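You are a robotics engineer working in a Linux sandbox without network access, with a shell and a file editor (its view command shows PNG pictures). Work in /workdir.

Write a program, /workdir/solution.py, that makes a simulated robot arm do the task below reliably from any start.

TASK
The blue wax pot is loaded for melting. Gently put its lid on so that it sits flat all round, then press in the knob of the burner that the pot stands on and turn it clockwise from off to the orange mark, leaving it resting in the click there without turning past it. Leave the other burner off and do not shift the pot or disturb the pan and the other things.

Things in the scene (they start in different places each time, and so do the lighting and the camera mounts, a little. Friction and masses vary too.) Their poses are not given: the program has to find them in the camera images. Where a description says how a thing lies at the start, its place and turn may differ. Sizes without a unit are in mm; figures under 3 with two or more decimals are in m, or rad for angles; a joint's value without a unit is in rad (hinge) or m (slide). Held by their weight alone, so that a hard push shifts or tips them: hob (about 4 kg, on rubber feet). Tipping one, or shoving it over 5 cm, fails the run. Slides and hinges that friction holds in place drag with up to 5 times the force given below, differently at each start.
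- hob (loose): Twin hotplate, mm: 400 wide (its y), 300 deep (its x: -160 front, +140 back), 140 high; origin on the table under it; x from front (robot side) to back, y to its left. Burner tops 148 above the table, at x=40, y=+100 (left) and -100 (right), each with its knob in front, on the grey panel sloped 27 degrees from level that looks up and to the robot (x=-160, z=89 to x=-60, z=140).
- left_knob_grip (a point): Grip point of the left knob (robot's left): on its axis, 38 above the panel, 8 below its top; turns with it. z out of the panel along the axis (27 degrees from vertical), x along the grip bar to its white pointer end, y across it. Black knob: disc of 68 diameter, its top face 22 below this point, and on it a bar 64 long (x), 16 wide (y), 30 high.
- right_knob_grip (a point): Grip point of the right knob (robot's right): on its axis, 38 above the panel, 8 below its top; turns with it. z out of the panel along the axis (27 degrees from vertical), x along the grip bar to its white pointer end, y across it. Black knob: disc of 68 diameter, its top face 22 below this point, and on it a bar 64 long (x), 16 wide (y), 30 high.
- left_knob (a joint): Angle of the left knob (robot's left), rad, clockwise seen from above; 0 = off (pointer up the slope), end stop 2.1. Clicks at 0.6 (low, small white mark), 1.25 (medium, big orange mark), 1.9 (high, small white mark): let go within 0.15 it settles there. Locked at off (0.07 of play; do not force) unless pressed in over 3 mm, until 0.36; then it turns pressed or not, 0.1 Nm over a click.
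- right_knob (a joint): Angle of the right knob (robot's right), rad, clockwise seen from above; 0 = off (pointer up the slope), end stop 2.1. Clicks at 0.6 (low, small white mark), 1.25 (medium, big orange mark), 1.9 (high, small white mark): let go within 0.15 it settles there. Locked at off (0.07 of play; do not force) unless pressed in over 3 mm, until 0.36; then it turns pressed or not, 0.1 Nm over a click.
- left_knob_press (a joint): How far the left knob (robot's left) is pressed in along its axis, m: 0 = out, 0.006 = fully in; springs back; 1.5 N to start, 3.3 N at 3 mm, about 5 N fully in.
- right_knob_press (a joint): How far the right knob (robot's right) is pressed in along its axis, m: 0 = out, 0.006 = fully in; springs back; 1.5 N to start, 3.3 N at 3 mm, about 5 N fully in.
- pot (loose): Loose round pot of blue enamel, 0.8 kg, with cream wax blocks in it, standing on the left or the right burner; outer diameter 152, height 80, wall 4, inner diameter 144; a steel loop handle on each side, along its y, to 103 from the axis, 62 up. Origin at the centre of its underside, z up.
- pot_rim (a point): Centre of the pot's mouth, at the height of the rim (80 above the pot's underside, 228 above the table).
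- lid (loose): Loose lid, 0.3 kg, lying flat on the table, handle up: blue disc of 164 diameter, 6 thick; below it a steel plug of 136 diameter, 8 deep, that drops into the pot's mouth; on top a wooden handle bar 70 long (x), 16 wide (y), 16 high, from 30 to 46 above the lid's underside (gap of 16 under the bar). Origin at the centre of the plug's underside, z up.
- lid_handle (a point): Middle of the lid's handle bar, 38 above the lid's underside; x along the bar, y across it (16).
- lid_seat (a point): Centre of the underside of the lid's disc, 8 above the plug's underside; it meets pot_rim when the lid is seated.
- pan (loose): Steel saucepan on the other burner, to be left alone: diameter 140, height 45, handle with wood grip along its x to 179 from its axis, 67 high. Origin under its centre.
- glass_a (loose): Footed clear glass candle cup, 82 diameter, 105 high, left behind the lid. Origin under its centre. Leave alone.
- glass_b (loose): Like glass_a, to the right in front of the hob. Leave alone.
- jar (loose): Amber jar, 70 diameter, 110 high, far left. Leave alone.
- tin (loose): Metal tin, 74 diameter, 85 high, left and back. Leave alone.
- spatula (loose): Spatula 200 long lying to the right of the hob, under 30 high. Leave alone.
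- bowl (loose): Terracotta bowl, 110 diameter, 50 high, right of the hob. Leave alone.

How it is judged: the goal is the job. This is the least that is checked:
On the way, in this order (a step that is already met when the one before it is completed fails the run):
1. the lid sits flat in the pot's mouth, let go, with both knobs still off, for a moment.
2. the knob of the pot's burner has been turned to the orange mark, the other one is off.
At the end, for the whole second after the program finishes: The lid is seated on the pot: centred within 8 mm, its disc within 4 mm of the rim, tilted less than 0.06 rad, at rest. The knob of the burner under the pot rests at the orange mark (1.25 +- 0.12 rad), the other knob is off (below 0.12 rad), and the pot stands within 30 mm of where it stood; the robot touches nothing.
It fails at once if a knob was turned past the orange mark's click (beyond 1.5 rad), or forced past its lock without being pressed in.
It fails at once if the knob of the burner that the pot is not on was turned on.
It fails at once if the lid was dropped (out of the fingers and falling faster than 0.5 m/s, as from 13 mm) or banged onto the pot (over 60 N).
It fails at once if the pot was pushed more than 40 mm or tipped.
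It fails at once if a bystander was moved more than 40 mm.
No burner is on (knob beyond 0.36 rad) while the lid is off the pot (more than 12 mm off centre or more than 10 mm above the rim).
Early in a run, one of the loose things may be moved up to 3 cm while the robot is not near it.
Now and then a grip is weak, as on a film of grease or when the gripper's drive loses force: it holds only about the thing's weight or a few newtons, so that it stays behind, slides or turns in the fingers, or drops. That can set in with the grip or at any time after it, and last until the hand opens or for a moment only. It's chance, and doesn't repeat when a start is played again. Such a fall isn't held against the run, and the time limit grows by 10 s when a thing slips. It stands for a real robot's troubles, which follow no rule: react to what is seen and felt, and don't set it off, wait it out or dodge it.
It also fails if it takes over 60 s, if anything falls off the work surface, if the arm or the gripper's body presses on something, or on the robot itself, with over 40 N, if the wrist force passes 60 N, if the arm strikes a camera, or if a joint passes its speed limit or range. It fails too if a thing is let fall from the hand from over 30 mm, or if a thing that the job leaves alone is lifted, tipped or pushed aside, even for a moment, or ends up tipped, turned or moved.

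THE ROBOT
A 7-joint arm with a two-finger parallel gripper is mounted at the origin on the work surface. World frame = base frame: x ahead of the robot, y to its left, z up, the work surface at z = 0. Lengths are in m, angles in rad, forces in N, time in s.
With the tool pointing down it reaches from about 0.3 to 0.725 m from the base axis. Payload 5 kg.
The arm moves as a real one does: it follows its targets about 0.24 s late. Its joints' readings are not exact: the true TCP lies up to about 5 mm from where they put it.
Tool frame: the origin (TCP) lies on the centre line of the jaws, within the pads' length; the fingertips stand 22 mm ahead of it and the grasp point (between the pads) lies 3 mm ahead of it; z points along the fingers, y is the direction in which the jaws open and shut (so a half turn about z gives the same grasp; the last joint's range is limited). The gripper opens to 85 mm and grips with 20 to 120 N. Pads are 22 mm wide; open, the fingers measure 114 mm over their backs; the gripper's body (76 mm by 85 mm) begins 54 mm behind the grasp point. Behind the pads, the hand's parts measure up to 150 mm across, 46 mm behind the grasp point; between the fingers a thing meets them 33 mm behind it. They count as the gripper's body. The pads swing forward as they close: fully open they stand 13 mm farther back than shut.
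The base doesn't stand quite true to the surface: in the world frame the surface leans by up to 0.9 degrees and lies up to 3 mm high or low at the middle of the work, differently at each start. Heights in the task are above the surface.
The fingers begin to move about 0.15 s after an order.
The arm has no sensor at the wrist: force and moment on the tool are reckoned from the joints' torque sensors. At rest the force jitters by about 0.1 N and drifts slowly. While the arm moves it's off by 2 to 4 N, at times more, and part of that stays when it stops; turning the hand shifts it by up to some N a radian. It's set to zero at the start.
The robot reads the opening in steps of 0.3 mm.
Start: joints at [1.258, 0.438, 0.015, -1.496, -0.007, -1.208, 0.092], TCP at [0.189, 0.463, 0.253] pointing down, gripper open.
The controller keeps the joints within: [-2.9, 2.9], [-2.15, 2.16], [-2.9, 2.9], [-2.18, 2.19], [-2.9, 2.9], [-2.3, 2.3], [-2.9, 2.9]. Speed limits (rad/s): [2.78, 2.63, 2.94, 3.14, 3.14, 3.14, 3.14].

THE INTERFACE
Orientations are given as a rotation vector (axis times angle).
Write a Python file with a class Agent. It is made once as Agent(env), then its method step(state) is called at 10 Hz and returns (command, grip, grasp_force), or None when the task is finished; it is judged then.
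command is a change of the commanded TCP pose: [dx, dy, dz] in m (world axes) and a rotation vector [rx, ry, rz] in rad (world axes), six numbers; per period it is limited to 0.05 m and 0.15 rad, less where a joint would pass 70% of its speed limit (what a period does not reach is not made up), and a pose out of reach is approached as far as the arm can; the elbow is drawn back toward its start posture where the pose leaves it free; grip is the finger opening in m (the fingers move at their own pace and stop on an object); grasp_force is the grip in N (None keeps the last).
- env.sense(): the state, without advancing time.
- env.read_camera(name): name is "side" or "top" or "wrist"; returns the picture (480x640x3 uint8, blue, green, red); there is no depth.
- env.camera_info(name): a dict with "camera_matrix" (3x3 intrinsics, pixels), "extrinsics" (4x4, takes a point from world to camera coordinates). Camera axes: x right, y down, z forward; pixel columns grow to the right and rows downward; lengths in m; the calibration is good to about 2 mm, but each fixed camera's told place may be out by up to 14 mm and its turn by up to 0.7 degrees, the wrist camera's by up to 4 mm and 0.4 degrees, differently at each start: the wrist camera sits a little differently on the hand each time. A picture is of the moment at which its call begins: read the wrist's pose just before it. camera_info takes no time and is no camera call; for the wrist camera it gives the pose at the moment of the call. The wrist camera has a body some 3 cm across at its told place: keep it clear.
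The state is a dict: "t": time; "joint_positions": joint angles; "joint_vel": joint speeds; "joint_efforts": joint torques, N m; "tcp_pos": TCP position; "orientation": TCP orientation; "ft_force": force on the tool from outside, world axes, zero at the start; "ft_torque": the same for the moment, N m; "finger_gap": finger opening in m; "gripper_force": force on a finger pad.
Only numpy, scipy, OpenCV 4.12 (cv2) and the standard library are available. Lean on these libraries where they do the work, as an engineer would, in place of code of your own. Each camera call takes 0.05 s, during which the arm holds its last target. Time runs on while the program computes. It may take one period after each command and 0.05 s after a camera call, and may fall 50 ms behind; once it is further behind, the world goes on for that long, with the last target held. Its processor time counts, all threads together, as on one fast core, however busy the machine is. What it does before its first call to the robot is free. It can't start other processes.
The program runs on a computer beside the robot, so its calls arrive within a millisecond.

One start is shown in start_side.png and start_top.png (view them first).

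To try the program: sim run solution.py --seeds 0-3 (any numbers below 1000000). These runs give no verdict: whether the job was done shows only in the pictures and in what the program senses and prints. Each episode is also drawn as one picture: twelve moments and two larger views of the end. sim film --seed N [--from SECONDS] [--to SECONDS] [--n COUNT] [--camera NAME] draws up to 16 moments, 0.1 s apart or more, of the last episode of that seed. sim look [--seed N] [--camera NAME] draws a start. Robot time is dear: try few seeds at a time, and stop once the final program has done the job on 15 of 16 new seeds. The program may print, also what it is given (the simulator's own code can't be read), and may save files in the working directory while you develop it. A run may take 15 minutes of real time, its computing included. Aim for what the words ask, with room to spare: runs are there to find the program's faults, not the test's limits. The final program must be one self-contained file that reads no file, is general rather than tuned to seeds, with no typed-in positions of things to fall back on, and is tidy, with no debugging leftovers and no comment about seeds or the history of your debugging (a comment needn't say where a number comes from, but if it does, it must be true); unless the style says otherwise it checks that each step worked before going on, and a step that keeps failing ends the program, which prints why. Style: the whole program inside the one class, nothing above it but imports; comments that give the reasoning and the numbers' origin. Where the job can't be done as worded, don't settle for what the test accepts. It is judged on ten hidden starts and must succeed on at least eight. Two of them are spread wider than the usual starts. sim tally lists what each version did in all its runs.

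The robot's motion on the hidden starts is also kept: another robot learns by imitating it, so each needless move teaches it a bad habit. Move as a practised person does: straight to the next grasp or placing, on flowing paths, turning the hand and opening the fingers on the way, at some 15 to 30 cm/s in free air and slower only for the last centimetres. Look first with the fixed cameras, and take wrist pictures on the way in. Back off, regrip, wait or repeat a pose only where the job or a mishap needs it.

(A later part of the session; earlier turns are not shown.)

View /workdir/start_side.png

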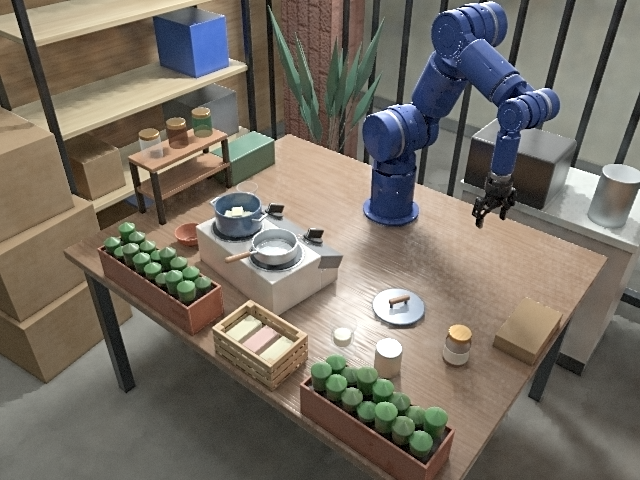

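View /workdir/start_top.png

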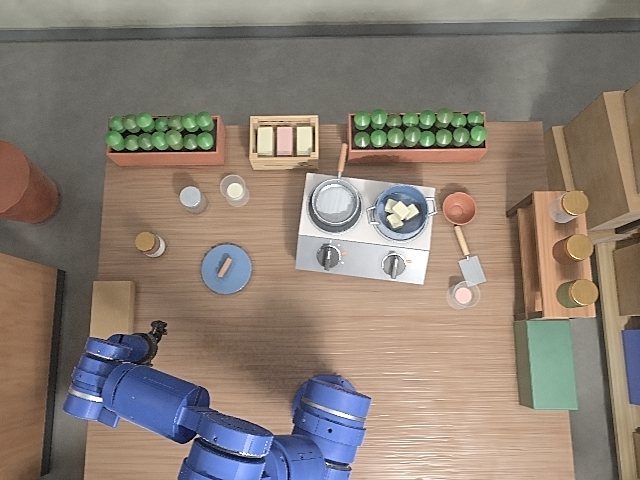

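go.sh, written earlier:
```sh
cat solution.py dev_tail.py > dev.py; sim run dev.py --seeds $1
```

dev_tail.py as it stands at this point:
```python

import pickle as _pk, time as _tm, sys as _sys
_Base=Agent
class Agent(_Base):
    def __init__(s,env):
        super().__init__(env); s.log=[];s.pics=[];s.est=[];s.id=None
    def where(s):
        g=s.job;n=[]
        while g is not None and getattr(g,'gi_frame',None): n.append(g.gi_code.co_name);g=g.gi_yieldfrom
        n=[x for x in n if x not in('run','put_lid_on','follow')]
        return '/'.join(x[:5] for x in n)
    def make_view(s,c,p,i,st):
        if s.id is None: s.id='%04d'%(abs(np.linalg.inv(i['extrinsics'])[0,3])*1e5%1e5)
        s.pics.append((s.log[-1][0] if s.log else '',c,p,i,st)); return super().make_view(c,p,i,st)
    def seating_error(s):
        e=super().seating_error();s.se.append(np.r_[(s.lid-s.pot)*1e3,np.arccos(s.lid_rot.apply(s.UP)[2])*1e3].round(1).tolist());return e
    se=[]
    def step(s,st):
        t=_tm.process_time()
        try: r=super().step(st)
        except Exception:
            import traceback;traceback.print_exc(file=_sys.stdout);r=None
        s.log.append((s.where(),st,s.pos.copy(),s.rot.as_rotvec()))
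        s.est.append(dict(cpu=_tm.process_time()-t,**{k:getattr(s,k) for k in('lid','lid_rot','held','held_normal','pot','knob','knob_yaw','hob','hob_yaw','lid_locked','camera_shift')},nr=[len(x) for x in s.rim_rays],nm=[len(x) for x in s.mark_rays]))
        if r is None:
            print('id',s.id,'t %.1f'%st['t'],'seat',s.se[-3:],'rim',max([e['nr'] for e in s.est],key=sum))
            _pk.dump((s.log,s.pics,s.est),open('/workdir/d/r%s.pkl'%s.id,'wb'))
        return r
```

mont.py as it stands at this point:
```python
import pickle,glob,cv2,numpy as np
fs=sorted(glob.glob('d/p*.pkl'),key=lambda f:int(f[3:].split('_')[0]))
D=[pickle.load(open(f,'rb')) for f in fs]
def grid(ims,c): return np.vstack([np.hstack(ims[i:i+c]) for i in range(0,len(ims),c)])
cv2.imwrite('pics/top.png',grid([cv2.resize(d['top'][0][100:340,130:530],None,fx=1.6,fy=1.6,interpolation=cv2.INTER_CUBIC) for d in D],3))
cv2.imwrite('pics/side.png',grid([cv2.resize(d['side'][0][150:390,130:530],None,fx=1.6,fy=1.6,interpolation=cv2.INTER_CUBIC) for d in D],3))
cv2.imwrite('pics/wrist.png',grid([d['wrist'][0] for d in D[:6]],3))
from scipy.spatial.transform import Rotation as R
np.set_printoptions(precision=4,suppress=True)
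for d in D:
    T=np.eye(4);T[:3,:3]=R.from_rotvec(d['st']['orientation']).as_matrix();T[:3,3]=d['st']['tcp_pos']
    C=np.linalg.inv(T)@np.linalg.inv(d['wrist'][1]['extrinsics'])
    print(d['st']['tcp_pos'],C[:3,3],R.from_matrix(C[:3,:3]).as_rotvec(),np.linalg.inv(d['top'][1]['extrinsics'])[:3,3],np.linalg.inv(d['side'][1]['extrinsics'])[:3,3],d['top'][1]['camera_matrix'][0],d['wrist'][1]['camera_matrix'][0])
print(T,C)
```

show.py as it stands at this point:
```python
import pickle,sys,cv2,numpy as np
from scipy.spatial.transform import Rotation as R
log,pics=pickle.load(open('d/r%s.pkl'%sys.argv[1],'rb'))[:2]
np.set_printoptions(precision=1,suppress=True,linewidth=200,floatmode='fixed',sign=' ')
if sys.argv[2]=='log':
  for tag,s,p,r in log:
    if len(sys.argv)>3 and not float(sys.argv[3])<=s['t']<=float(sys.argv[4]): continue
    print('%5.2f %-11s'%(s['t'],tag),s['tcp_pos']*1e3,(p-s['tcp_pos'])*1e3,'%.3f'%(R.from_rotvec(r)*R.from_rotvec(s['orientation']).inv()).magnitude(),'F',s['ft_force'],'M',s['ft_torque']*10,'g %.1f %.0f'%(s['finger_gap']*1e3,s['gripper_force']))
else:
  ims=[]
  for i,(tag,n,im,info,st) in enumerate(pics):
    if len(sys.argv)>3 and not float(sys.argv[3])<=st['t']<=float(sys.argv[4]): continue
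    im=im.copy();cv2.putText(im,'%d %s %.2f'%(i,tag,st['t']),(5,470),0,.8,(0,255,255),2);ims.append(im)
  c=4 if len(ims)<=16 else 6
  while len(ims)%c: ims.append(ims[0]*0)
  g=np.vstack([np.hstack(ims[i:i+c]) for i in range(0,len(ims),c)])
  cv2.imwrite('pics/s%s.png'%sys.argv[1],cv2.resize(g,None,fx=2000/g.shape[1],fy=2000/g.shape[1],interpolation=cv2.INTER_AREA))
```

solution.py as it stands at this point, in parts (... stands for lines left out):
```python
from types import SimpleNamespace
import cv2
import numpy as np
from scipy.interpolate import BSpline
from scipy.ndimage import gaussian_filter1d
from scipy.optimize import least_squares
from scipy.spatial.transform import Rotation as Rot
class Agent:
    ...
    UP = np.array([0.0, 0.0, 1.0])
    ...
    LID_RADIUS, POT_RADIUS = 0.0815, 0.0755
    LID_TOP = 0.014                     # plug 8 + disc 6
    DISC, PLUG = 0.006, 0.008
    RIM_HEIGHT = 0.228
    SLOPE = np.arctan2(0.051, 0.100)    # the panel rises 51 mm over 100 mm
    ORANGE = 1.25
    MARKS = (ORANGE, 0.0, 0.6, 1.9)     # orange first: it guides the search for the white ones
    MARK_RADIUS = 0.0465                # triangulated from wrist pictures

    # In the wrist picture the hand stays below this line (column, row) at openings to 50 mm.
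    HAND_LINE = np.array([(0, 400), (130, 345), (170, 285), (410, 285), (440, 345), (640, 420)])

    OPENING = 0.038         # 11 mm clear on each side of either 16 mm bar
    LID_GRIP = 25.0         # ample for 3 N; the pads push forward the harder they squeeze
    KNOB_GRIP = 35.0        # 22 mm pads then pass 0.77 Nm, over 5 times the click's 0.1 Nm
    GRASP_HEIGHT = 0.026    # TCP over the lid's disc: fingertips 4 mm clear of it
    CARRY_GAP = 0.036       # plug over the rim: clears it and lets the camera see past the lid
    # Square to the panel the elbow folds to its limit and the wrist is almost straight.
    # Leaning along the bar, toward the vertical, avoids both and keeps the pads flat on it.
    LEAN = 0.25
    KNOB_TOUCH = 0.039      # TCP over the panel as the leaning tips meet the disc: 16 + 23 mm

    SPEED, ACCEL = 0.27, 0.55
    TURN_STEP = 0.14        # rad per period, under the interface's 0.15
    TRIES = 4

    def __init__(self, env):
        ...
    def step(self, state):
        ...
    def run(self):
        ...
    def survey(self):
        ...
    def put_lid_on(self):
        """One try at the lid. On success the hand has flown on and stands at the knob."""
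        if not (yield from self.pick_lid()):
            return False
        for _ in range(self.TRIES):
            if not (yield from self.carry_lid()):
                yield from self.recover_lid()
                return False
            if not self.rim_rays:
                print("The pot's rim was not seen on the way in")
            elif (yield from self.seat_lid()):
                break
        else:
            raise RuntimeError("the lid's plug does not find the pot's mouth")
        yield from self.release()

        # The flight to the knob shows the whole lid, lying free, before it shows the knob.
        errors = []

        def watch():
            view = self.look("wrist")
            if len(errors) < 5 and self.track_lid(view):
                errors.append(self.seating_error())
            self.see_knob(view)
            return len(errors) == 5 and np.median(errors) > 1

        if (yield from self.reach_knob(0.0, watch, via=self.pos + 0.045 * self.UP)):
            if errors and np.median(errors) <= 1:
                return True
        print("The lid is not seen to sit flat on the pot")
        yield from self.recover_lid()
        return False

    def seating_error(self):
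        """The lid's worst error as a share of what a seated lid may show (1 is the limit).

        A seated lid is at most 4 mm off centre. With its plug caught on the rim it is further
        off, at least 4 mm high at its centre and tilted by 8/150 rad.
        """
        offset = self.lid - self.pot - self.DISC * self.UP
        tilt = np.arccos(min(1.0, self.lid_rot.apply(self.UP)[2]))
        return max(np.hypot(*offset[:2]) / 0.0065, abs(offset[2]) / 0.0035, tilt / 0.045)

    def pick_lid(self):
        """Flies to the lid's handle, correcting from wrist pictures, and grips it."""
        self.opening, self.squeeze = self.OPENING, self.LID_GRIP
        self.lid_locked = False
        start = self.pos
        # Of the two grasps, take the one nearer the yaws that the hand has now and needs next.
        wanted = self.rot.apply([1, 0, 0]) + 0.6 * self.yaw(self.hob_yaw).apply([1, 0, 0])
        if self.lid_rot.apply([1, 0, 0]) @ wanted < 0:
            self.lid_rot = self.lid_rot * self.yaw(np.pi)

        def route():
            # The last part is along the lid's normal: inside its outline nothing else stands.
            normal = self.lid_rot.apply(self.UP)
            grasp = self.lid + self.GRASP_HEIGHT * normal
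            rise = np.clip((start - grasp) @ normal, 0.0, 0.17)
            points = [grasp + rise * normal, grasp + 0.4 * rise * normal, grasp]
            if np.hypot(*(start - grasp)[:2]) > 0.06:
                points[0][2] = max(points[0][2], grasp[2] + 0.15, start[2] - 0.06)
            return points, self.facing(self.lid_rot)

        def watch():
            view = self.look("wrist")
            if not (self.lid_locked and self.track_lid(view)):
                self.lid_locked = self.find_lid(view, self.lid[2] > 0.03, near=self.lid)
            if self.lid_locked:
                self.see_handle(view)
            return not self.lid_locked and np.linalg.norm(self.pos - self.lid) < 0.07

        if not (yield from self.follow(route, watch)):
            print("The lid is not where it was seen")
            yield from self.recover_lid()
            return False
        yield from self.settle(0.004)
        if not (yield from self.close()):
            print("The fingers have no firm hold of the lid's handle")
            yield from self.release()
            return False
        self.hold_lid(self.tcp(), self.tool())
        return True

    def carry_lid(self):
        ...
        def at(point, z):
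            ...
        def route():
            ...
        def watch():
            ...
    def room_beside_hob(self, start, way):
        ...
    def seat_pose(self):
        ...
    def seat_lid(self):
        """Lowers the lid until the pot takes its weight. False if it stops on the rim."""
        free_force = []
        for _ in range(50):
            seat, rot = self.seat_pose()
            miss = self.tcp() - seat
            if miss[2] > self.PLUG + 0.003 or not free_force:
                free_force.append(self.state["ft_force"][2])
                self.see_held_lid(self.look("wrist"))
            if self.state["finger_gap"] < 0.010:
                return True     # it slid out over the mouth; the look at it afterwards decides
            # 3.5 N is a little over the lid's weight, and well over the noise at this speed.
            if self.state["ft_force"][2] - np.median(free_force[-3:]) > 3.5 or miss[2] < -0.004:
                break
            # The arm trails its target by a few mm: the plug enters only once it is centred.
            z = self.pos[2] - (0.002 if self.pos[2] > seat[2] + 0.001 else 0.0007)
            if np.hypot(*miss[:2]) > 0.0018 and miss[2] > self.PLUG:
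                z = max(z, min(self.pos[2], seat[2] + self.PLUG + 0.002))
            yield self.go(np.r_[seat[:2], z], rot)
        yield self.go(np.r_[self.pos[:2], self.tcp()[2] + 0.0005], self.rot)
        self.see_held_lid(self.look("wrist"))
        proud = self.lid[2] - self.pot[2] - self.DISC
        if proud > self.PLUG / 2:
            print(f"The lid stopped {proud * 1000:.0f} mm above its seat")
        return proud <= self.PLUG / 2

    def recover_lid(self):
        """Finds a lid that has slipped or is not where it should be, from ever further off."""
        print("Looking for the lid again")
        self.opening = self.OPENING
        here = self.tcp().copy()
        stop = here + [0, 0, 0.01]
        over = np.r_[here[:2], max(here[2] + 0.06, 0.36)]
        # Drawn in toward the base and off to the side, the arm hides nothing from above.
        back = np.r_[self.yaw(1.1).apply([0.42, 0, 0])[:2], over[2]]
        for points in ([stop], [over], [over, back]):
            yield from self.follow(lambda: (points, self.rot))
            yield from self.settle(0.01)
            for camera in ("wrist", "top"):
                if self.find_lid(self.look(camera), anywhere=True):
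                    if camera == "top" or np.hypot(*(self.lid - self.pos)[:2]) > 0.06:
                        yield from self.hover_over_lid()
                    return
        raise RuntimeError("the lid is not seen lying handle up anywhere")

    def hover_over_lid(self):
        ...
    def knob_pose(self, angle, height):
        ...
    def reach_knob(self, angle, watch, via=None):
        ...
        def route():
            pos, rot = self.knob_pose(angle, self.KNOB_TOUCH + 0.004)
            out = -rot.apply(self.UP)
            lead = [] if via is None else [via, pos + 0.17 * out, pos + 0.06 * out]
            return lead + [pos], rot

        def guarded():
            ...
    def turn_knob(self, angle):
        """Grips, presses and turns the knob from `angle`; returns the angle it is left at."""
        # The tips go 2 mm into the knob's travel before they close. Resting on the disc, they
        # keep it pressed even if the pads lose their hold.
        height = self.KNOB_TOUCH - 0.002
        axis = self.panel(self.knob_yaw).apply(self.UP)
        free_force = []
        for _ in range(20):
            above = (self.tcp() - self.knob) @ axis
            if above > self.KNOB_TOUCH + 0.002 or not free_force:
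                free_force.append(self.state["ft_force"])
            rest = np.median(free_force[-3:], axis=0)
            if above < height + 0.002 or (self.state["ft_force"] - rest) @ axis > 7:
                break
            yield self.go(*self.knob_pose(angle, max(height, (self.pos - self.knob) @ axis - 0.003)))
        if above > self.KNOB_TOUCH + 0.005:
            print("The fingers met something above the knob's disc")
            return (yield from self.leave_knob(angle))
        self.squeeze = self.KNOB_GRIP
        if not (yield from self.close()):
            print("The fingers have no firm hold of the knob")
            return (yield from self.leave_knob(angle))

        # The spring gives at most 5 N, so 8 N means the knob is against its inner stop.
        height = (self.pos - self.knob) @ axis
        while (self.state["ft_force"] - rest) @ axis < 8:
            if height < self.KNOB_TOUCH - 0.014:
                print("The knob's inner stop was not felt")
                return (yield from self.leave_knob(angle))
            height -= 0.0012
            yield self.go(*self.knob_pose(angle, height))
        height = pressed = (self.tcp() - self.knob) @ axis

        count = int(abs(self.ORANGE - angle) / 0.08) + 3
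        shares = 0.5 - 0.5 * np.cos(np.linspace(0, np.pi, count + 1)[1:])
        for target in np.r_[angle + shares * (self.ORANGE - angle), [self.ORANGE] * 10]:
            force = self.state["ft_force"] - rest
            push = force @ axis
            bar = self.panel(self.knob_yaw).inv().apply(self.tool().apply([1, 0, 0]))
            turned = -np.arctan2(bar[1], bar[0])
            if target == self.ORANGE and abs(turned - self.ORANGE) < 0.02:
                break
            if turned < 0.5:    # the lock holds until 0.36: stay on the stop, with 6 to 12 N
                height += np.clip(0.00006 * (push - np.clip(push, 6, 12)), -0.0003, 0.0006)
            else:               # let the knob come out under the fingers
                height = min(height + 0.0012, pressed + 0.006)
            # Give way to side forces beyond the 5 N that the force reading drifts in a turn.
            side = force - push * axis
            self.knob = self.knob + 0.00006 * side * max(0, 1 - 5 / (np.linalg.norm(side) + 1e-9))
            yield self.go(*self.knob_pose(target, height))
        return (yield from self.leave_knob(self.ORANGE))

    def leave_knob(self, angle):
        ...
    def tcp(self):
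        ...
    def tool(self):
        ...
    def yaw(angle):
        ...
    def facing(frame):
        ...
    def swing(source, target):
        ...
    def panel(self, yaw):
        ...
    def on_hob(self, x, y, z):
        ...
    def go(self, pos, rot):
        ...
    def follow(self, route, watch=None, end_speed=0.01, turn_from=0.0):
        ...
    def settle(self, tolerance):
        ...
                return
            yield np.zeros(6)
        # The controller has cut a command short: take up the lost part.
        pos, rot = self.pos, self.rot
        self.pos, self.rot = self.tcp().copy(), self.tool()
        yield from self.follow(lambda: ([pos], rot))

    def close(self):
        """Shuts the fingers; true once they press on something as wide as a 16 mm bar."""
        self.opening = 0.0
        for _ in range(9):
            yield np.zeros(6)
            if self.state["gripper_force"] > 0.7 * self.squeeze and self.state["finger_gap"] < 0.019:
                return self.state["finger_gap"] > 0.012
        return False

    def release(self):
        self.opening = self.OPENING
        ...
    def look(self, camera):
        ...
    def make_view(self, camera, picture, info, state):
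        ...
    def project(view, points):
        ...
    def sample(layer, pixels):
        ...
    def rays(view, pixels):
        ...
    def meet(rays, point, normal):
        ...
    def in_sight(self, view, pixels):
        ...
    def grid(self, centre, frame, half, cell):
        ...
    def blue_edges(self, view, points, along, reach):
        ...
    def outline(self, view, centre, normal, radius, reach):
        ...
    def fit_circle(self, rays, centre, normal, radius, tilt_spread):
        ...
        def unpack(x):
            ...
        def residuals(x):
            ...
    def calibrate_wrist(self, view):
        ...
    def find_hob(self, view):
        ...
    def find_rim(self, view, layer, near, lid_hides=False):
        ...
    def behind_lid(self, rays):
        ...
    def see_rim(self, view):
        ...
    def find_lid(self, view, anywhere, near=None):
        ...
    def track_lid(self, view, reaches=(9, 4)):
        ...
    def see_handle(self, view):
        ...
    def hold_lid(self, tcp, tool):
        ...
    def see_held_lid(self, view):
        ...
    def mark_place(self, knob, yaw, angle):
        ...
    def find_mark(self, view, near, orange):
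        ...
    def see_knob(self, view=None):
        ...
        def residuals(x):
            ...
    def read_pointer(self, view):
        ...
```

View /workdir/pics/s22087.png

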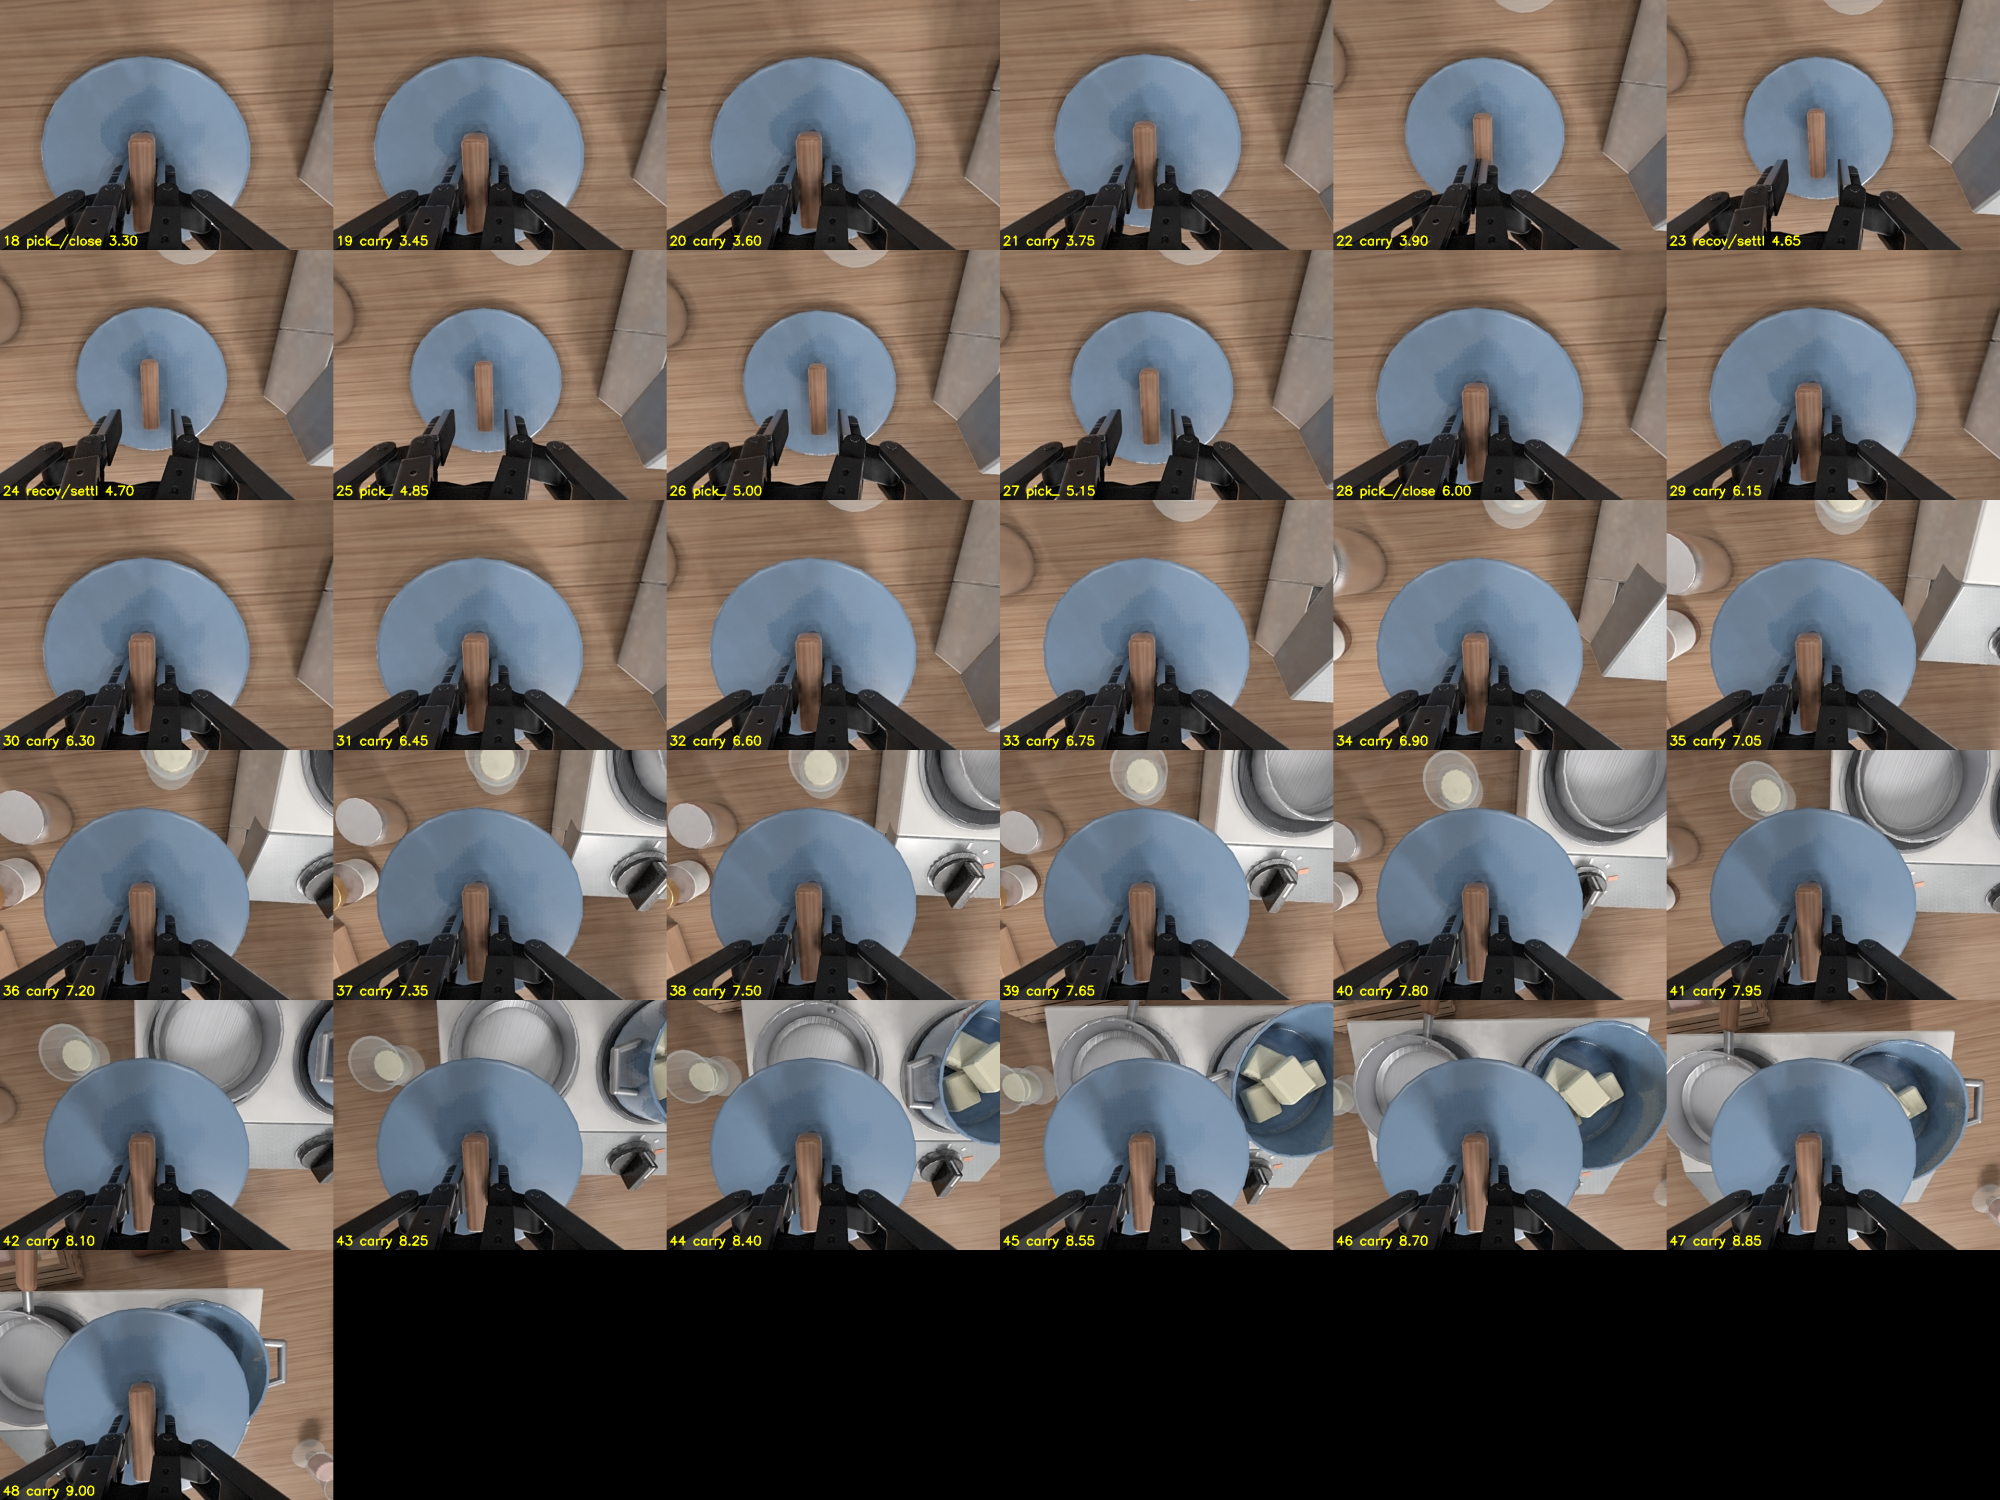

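```bash
cd /workdir; python3 - <<'E'
s=open('solution.py').read()
def rep(a,b):
    global s
    assert s.count(a)==1,a
    s=s.replace(a,b)
rep("LID_GRIP = 25.0 ","LID_GRIP = 20.0 ")
rep("""        if not (yield from self.close()):
            print("The fingers have no firm hold of the lid's handle")""","""        # As they bite, the pads push about 1 mm forward: the hand is already easing up by then.
        if not (yield from self.close(0.0015 * self.UP)):
            print("The fingers have no firm hold of the lid's handle")""")
rep("GRASP_HEIGHT = 0.026    # TCP over the lid's disc: fingertips 4 mm clear of it","GRASP_HEIGHT = 0.024    # TCP over the lid's disc: the fingertips stay just clear of it")
rep("""    def close(self):
        \"\"\"Shuts the fingers; true once they press on something as wide as a 16 mm bar.\"\"\"
        self.opening = 0.0
        for _ in range(9):
            yield np.zeros(6)
""","""    def close(self, ease=0.0):
        \"\"\"Shuts the fingers, moving by `ease` a period; true once they press on a 16 mm bar.\"\"\"
        self.opening = 0.0
        for i in range(9):
            yield self.go(self.pos + ease * (i < 4), self.rot)
""")
rep("yield from self.settle(0.004)","yield from self.settle(0.006)")
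rep("z = self.pos[2] - (0.002 if self.pos[2] > seat[2] + 0.001 else 0.0007)","z = self.pos[2] - np.clip(self.pos[2] - seat[2] - 0.0015, 0.0005, 0.0022)")
rep("""        yield self.go(np.r_[self.pos[:2], self.tcp()[2] + 0.0005], self.rot)
        self.see_held_lid(self.look("wrist"))
        proud = self.lid[2] - self.pot[2] - self.DISC
        if proud > self.PLUG / 2:
            print(f"The lid stopped {proud * 1000:.0f} mm above its seat")
""","""        proud = miss[2]
        if proud > self.PLUG / 2:
            print(f"The lid stopped {proud * 1000:.0f} mm above its seat")
        else:
            self.opening = self.OPENING
        yield self.go(np.r_[self.pos[:2], self.tcp()[2] + 0.001], self.rot)
""")
rep("""        here = self.tcp().copy()
        stop = here + [0, 0, 0.01]
""","""        here = self.pos
        stop = here + [0, 0, 0.01]
""")
rep("via=self.pos + 0.045 * self.UP","via=self.pos + 0.04 * self.UP")
rep("pos + 0.17 * out, pos + 0.06 * out","pos + 0.14 * out, pos + 0.06 * out")
rep("KNOB_TOUCH = 0.039 ","KNOB_TOUCH = 0.037 ")
rep("""        height = (self.pos - self.knob) @ axis
        while (self.state["ft_force"] - rest) @ axis < 8:
            if height < self.KNOB_TOUCH - 0.014:
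                print("The knob's inner stop was not felt")
                return (yield from self.leave_knob(angle))
            height -= 0.0012
            yield self.go(*self.knob_pose(angle, height))
        height = pressed = (self.tcp() - self.knob) @ axis
""","""        height = (self.pos - self.knob) @ axis - 0.001
        print('CLOSE',(self.tcp() - self.knob) @ axis)
        while (self.state["ft_force"] - rest) @ axis < 7:
            if height < self.KNOB_TOUCH - 0.012:
                print("The knob's inner stop was not felt")
                return (yield from self.leave_knob(angle))
            height -= 0.00035
            yield self.go(*self.knob_pose(angle, height))
        print('STOP',(self.tcp() - self.knob) @ axis)
        height = pressed = (self.tcp() - self.knob) @ axis + 0.0008
""")
rep("""            if turned < 0.5:    # the lock holds until 0.36: stay on the stop, with 6 to 12 N
                height += np.clip(0.00006 * (push - np.clip(push, 6, 12)), -0.0003, 0.0006)
""","""            if turned < 0.5:    # the lock holds until 0.36: stay in, but do not lean on the stop
                height = min(height + 0.00001 * max(0, push - 10), pressed + 0.0006)
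""")
rep("self.knob + 0.00006 * side","self.knob + 0.000015 * side")
open('solution.py','w').write(s)
s=open('dev_tail.py').read()
rep("""            _pk.dump""","""            pk={}
            for w,q,_,_ in s.log: pk[w]=max(pk.get(w,0),int(np.linalg.norm(q['ft_force'])))
            print('F',{k:v for k,v in pk.items() if v>12})
            _pk.dump""")
open('dev_tail.py','w').write(s)
E
sh go.sh 1,2,6,10
```

```text
seed 1: ran (17.1 s, 0.05 s of it while the program computed)
  peaks (forces smoothed over 0.04 s; joint_speed as a share of its limit): {'wrist_N': 37.21, 'joint_speed': 0.41}
  printed:
    CLOSE 0.03552104041296287
    STOP 0.029855074917483296
    Done: lid seated, knob seen at 1.24 rad
    id 21424 t 15.8 seat [[-0.6, 0.3, 6.8, 13.9], [-0.6, 0.4, 6.8, 19.5], [-0.9, 0.6, 6.7, 18.2]] rim [27, 47, 46]
    F {'pick_/close': 23, 'turn_': 38}
seed 2: stopped at 24.05 s: the program stopped with an error, or used up its computing time (24.05 s)
  peaks (forces smoothed over 0.04 s; joint_speed as a share of its limit): {'wrist_N': 41.96, 'joint_speed': 0.43}
  printed:
    Traceback (most recent call last):
      File "/workdir/dev.py", line 872, in step
        _pk.dump((s.log,s.pics,s.est),open('/workdir/d/r%s.pkl'%s.id,'wb'))
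        ~~~~~~~~^^^^^^^^^^^^^^^^^^^^^^^^^^^^^^^^^^^^^^^^^^^^^^^^^^^^^^^^^^^
    OSError: [Errno 27] File too large
    The lid is not seen to sit flat on the pot
    Looking for the lid again
    CLOSE 0.03546328402868457
    STOP 0.029581418142596596
    Done: lid seated, knob seen at 1.25 rad
    id 20694 t 24.0 seat [[0.4, 1.7, 3.6, 8.6], [-0.3, 1.7, 3.7, 8.8], [-0.1, 1.8, 3.5, 10.6]] rim [57, 49, 33]
    F {'relea': 31, 'turn_': 43, 'turn_/leave/relea': 13}
seed 6: stopped at 39.70 s: the program stopped with an error, or used up its computing time (39.7 s)
  peaks (forces smoothed over 0.04 s; joint_speed as a share of its limit): {'wrist_N': 5.13, 'joint_speed': 0.34}
  printed:
    Traceback (most recent call last):
      File "/workdir/dev.py", line 872, in step
        _pk.dump((s.log,s.pics,s.est),open('/workdir/d/r%s.pkl'%s.id,'wb'))
        ~~~~~~~~^^^^^^^^^^^^^^^^^^^^^^^^^^^^^^^^^^^^^^^^^^^^^^^^^^^^^^^^^^^
    OSError: [Errno 27] File too large
    The lid is not seen to sit flat on the pot
    Looking for the lid again
    The lid is not seen to sit flat on the pot
    Looking for the lid again
    The lid is not seen to sit flat on the pot
    Looking for the lid again
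    The lid is not seen to sit flat on the pot
    Looking for the lid again
    Stopped at 39.6 s: the lid could not be seated, so the burner stays off
    id 24900 t 39.6 seat [[-0.3, 1.4, 1.2, 26.6], [-0.6, 1.3, 2.5, 26.0], [-0.4, 0.6, 1.1, 46.1]] rim [43, 35]
    F {}
seed 10: ran (16.88 s, 0.08 s of it while the program computed)
  peaks (forces smoothed over 0.04 s; joint_speed as a share of its limit): {'wrist_N': 23.19, 'joint_speed': 0.39}
  printed:
    CLOSE 0.03560359181633589
    STOP 0.03069860544146901
    Done: lid seated, knob seen at 1.25 rad
    id 25213 t 15.4 seat [[-0.0, 0.4, 6.8, 18.4], [-0.1, 0.5, 6.7, 19.2], [-0.1, 0.8, 6.8, 21.2]] rim [39, 49, 39]
    F {'turn_': 24, 'turn_/leave/relea': 15}
seed 1 drawn, picture: /workdir/pics/film_20_1.png
seed 2 drawn, picture: /workdir/pics/film_20_2.png
seed 6 drawn, picture: /workdir/pics/film_20_6.png
seed 10 drawn, picture: /workdir/pics/film_20_10.png
4 run
```

```bash
cd /workdir; rm d/r20694.pkl d/r24900.pkl; python3 - <<'E'
s=open('dev_tail.py').read()
s=s.replace("_pk.dump((s.log,s.pics,s.est),open('/workdir/d/r%s.pkl'%s.id,'wb'))","""_pk.dump((s.log,[],s.est),open('/workdir/d/r%s.pkl'%s.id,'wb'))
            for k in range(0,len(s.pics),50): _pk.dump(s.pics[k:k+50],open('/workdir/d/r%s.p%d'%(s.id,k//50),'wb'))""")
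s=s.replace("            for k in range(0","            [_os.remove(f) for f in _gl.glob('/workdir/d/r%s.p[0-9]'%s.id)]\n            for k in range(0").replace("import pickle as _pk,","import os as _os, glob as _gl, pickle as _pk,")
open('dev_tail.py','w').write(s)
open('ld.py','w').write('''import pickle,glob
def load(id):
    x=list(pickle.load(open('d/r%s.pkl'%id,'rb')))
    for f in sorted(glob.glob('d/r%s.p[0-9]'%id)): x[1]=x[1]+pickle.load(open(f,'rb'))
    return x
''')
s=open('show.py').read().replace("pickle.load(open('d/r%s.pkl'%sys.argv[1],'rb'))","__import__('ld').load(sys.argv[1])");open('show.py','w').write(s)
s=open('solution.py').read()
s=s.replace("KNOB_TOUCH = 0.037 ","KNOB_TOUCH = 0.0345 ").replace("abs(offset[2]) / 0.0035","max(offset[2] / 0.0035, -offset[2] / 0.008)")
open('solution.py','w').write(s)
E
df -h . | tail -1; python3 show.py 21424 log 10.3 15.2; sh go.sh 6,2
```

```text
/dev/vda        252G  2.3G   79G   3% /
10.35 turn_       [ 488.6 -239.0  163.9] [  4.8   4.6 -15.9] 0.011 F [-2.8 -0.6  0.6] M [-0.3  1.1 -0.7] g 38.1 0
10.45 turn_       [ 490.9 -237.4  157.1] [ 2.4  3.0 -9.2] 0.008 F [-2.2  0.2  1.3] M [-0.2  0.4 -0.3] g 38.1 0
10.55 turn_       [ 492.5 -235.5  152.7] [ 0.8  1.1 -4.7] 0.004 F [-2.2  1.0  0.8] M [-0.0  0.8  0.4] g 38.1 0
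10.65 turn_       [ 493.1 -234.7  150.6] [ 0.2  0.3 -2.6] 0.003 F [-2.0  0.9  0.7] M [-0.2  1.0  0.3] g 38.1 0
10.75 turn_/close [ 493.5 -234.5  149.9] [-0.2  0.1 -1.9] 0.003 F [-1.9  0.6  0.8] M [-0.1  1.1  0.1] g 38.1 0
10.85 turn_/close [ 493.6 -234.4  149.5] [-0.3  0.0 -1.6] 0.003 F [-1.9  0.7  0.9] M [-0.2  1.0  0.2] g 38.1 0
10.95 turn_/close [ 493.6 -234.3  149.2] [-0.3 -0.1 -1.2] 0.002 F [-1.7  0.7  0.6] M [-0.1  1.1  0.3] g 32.0 0
11.05 turn_/close [ 493.6 -234.4  148.9] [-0.3 -0.0 -0.9] 0.002 F [-1.2 -5.2  0.6] M [-11.8  -0.1  -2.8] g 17.2 4
11.15 turn_       [ 493.9 -234.7  148.8] [ 0.1  0.4 -2.0] 0.003 F [ -4.4 -10.6  -0.7] M [-19.9   7.8  -4.7] g 15.3 40
11.25 turn_       [ 493.9 -234.7  148.7] [ 0.2  0.4 -2.3] 0.003 F [ -3.8 -11.0  -0.4] M [-21.0   6.5  -5.0] g 15.3 40
11.35 turn_       [ 493.9 -234.8  148.5] [ 0.3  0.4 -2.4] 0.003 F [-3.1 -9.4 -0.0] M [-17.8   5.3  -4.1] g 15.3 40
11.45 turn_       [ 494.1 -234.8  148.0] [ 0.3  0.5 -2.2] 0.003 F [-1.2 -6.8  1.6] M [-12.3   0.9  -2.8] g 15.3 40
11.55 turn_       [ 494.3 -234.9  147.5] [ 0.3  0.6 -2.0] 0.003 F [ 0.7 -4.2  3.1] M [-7.3 -3.3 -1.4] g 15.3 40
11.65 turn_       [ 494.4 -234.9  147.1] [ 0.3  0.6 -1.9] 0.003 F [ 2.0 -2.7  3.8] M [-3.9 -6.5 -0.7] g 15.3 40
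11.75 turn_       [ 494.5 -234.9  146.8] [ 0.4  0.6 -1.9] 0.003 F [ 3.0 -3.6  4.4] M [-6.1 -8.8 -1.3] g 15.3 40
11.85 turn_       [ 494.7 -234.8  146.4] [ 0.3  0.5 -1.8] 0.003 F [ 1.7 -7.1  4.2] M [-12.0  -6.7  -3.3] g 15.3 40
11.95 turn_       [ 494.9 -234.8  146.1] [ 0.3  0.5 -1.8] 0.003 F [ 2.5 -6.2  4.7] M [-9.8 -8.5 -2.8] g 15.3 40
12.05 turn_       [ 495.0 -234.8  145.7] [ 0.4  0.5 -1.8] 0.003 F [ 2.8 -6.1  5.3] M [-9.2 -9.5 -2.8] g 15.3 40
12.15 turn_       [ 495.1 -234.7  145.4] [ 0.4  0.6 -1.8] 0.003 F [ 3.2 -5.9  5.5] M [ -8.9 -10.2  -2.7] g 15.3 40
12.25 turn_       [ 495.2 -234.7  145.1] [ 0.4  0.6 -1.8] 0.003 F [ 3.6 -5.5  6.0] M [ -8.2 -11.1  -2.5] g 15.3 41
12.35 turn_       [ 495.4 -234.7  144.8] [ 0.4  0.6 -1.8] 0.003 F [ 3.8 -5.5  6.6] M [ -7.8 -12.2  -2.6] g 15.3 41
12.45 turn_       [ 495.5 -234.7  144.5] [ 0.5  0.6 -1.8] 0.003 F [ 4.0 -5.2  7.4] M [ -7.2 -13.3  -2.4] g 15.3 41
12.55 turn_       [ 495.7 -234.7  144.2] [ 0.5  0.6 -1.8] 0.003 F [ 4.3 -4.8  8.0] M [ -6.8 -14.4  -2.3] g 15.3 41
12.65 turn_       [ 495.9 -234.6  143.8] [ 0.4  0.4 -1.8] 0.004 F [ 1.7 -9.5  7.1] M [-17.2  -9.4  -4.7] g 15.3 41
12.75 turn_       [ 496.0 -234.6  143.5] [-0.7  0.3  0.6] 0.011 F [-0.7 -9.4 14.5] M [-16.4  -9.2  -4.5] g 15.3 42
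12.85 turn_       [ 496.0 -234.6  143.4] [-0.7  0.2  0.8] 0.039 F [-1.6 -8.7 18.7] M [-15.2  -9.1  -4.2] g 15.3 42
12.95 turn_       [ 496.0 -234.6  143.4] [-0.6  0.1  0.9] 0.085 F [-1.8 -8.7 18.8] M [-15.2  -9.2  -4.1] g 15.3 42
13.05 turn_       [ 496.2 -234.3  143.5] [-0.8 -0.3  0.9] 0.138 F [ -8.0 -17.2  18.6] M [-31.9   2.9  -7.5] g 15.3 42
13.15 turn_       [ 496.5 -233.8  143.8] [-1.2 -1.2  0.5] 0.194 F [-14.2 -31.0   7.8] M [-58.8  20.5 -14.7] g 15.3 41
13.25 turn_       [ 496.7 -232.9  143.8] [-1.5 -2.4  0.5] 0.242 F [-14.0 -26.5   9.4] M [-51.9  19.4 -12.2] g 15.3 42
13.35 turn_       [ 496.9 -232.9  143.7] [-1.8 -2.8  0.6] 0.285 F [-17.6 -28.8  13.7] M [-56.1  24.3 -13.1] g 15.3 43
13.45 turn_       [ 497.0 -233.0  143.7] [-2.0 -3.1  0.7] 0.319 F [-19.8 -28.3  17.3] M [-55.2  26.2 -12.0] g 15.3 43
13.55 turn_       [ 497.0 -233.2  143.7] [-2.1 -3.1  0.7] 0.344 F [-18.2 -23.3  17.7] M [-48.7  23.1  -8.3] g 15.3 43
13.65 turn_       [ 497.0 -233.3  143.7] [-2.2 -3.2  0.7] 0.359 F [-19.0 -22.4  18.8] M [-43.3  22.7  -8.6] g 15.3 44
13.75 turn_       [ 497.0 -233.5  143.7] [-2.3 -3.3  0.7] 0.363 F [-19.6 -19.5  20.2] M [-37.8  22.1  -7.3] g 15.3 44
13.85 turn_       [ 497.0 -233.6  143.6] [-2.9 -3.4  1.7] 0.357 F [-19.5 -17.3  21.2] M [-32.1  21.4  -6.5] g 15.3 44
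13.95 turn_       [ 497.0 -233.8  143.6] [-3.5 -3.4  2.8] 0.341 F [-20.6 -16.1  21.7] M [-29.5  20.5  -5.9] g 15.3 44
14.05 turn_       [ 497.0 -233.9  143.8] [-4.0 -3.5  3.7] 0.314 F [-17.5 -15.3  18.7] M [-28.4  16.4  -6.9] g 15.3 44
14.15 turn_       [ 496.8 -234.0  144.1] [-4.5 -3.6  4.4] 0.279 F [-12.1 -14.8   7.7] M [-30.4  12.8  -9.7] g 15.3 42
14.25 turn_       [ 496.7 -234.1  144.6] [-4.7 -3.7  4.4] 0.236 F [-10.8 -13.0  -2.0] M [-33.0  17.3  -8.4] g 15.3 41
14.35 turn_       [ 496.4 -234.3  145.8] [-4.5 -3.5  3.1] 0.187 F [-17.8  -9.3  -6.0] M [-26.1  31.2  -5.1] g 15.3 41
14.45 turn_       [ 495.9 -234.7  146.8] [-4.3 -3.2  2.0] 0.131 F [-19.2  -2.6  -7.2] M [-13.3  32.8  -1.5] g 15.3 40
14.55 turn_       [ 495.5 -234.9  147.0] [-3.9 -2.9  1.8] 0.079 F [-10.4   4.6  -2.8] M [ 1.8 14.2 -0.3] g 15.3 40
14.65 turn_       [ 495.0 -235.2  147.1] [-3.4 -2.6  1.7] 0.042 F [  0.2  11.3   3.0] M [16.1 -8.8 -0.1] g 15.3 40
14.75 turn_       [ 495.0 -235.2  146.9] [-3.3 -2.5  1.9] 0.023 F [ 3.3  8.1  5.6] M [ 11.3 -15.5  -3.8] g 15.3 40
14.85 turn_/leave/relea [ 495.1 -235.0  146.5] [-3.4 -2.8  2.3] 0.013 F [ 5.3  0.9  6.0] M [ -3.6 -19.4 -10.6] g 15.3 41
14.95 turn_/leave/relea [ 495.1 -234.8  146.2] [-3.4 -2.9  2.6] 0.007 F [ 7.1 -4.1  6.9] M [-12.8 -23.8 -15.8] g 15.3 41
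15.05 turn_/leave [ 494.6 -234.0  145.9] [-4.8 -5.2  7.9] 0.006 F [-5.1  4.6  1.4] M [ 2.8  1.7 -3.1] g 21.1 1
15.15 turn_/leave [ 492.6 -233.0  145.2] [-6.7 -9.1 18.4] 0.009 F [-5.2  3.6  0.3] M [ 1.6  3.2 -2.9] g 36.1 1
seed 6: ran (16.05 s)
  peaks (forces smoothed over 0.04 s; joint_speed as a share of its limit): {'wrist_N': 32.52, 'joint_speed': 0.33}
  printed:
    CLOSE 0.03281208405868105
    STOP 0.029705650050621465
    Done: lid seated, knob seen at 1.25 rad
    id 24900 t 14.7 seat [[-0.0, 0.4, 5.2, 17.4], [-0.2, 0.4, 5.1, 13.9], [-0.4, 0.6, 5.1, 16.9]] rim [43, 36]
    F {'turn_': 37}
seed 2: ran (33.87 s, 0.07 s of it while the program computed)
  peaks (forces smoothed over 0.04 s; joint_speed as a share of its limit): {'wrist_N': 42.98, 'joint_speed': 0.43}
  printed:
    The lid is not seen to sit flat on the pot
    Looking for the lid again
    The lid is not seen to sit flat on the pot
    Looking for the lid again
    CLOSE 0.03293478836574684
    STOP 0.028709620405366214
    Done: lid seated, knob seen at 1.26 rad
    id 20694 t 32.5 seat [[0.2, -0.4, 6.1, 9.6], [-0.4, -0.4, 6.2, 9.2], [-0.3, -0.4, 6.0, 15.2]] rim [57, 49, 33]
    F {'relea': 31, 'turn_': 46, 'turn_/leave/relea': 13}
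seed 2 drawn, picture: /workdir/pics/film_22_2.png
seed 6 drawn, picture: /workdir/pics/film_22_6.png
2 run
```

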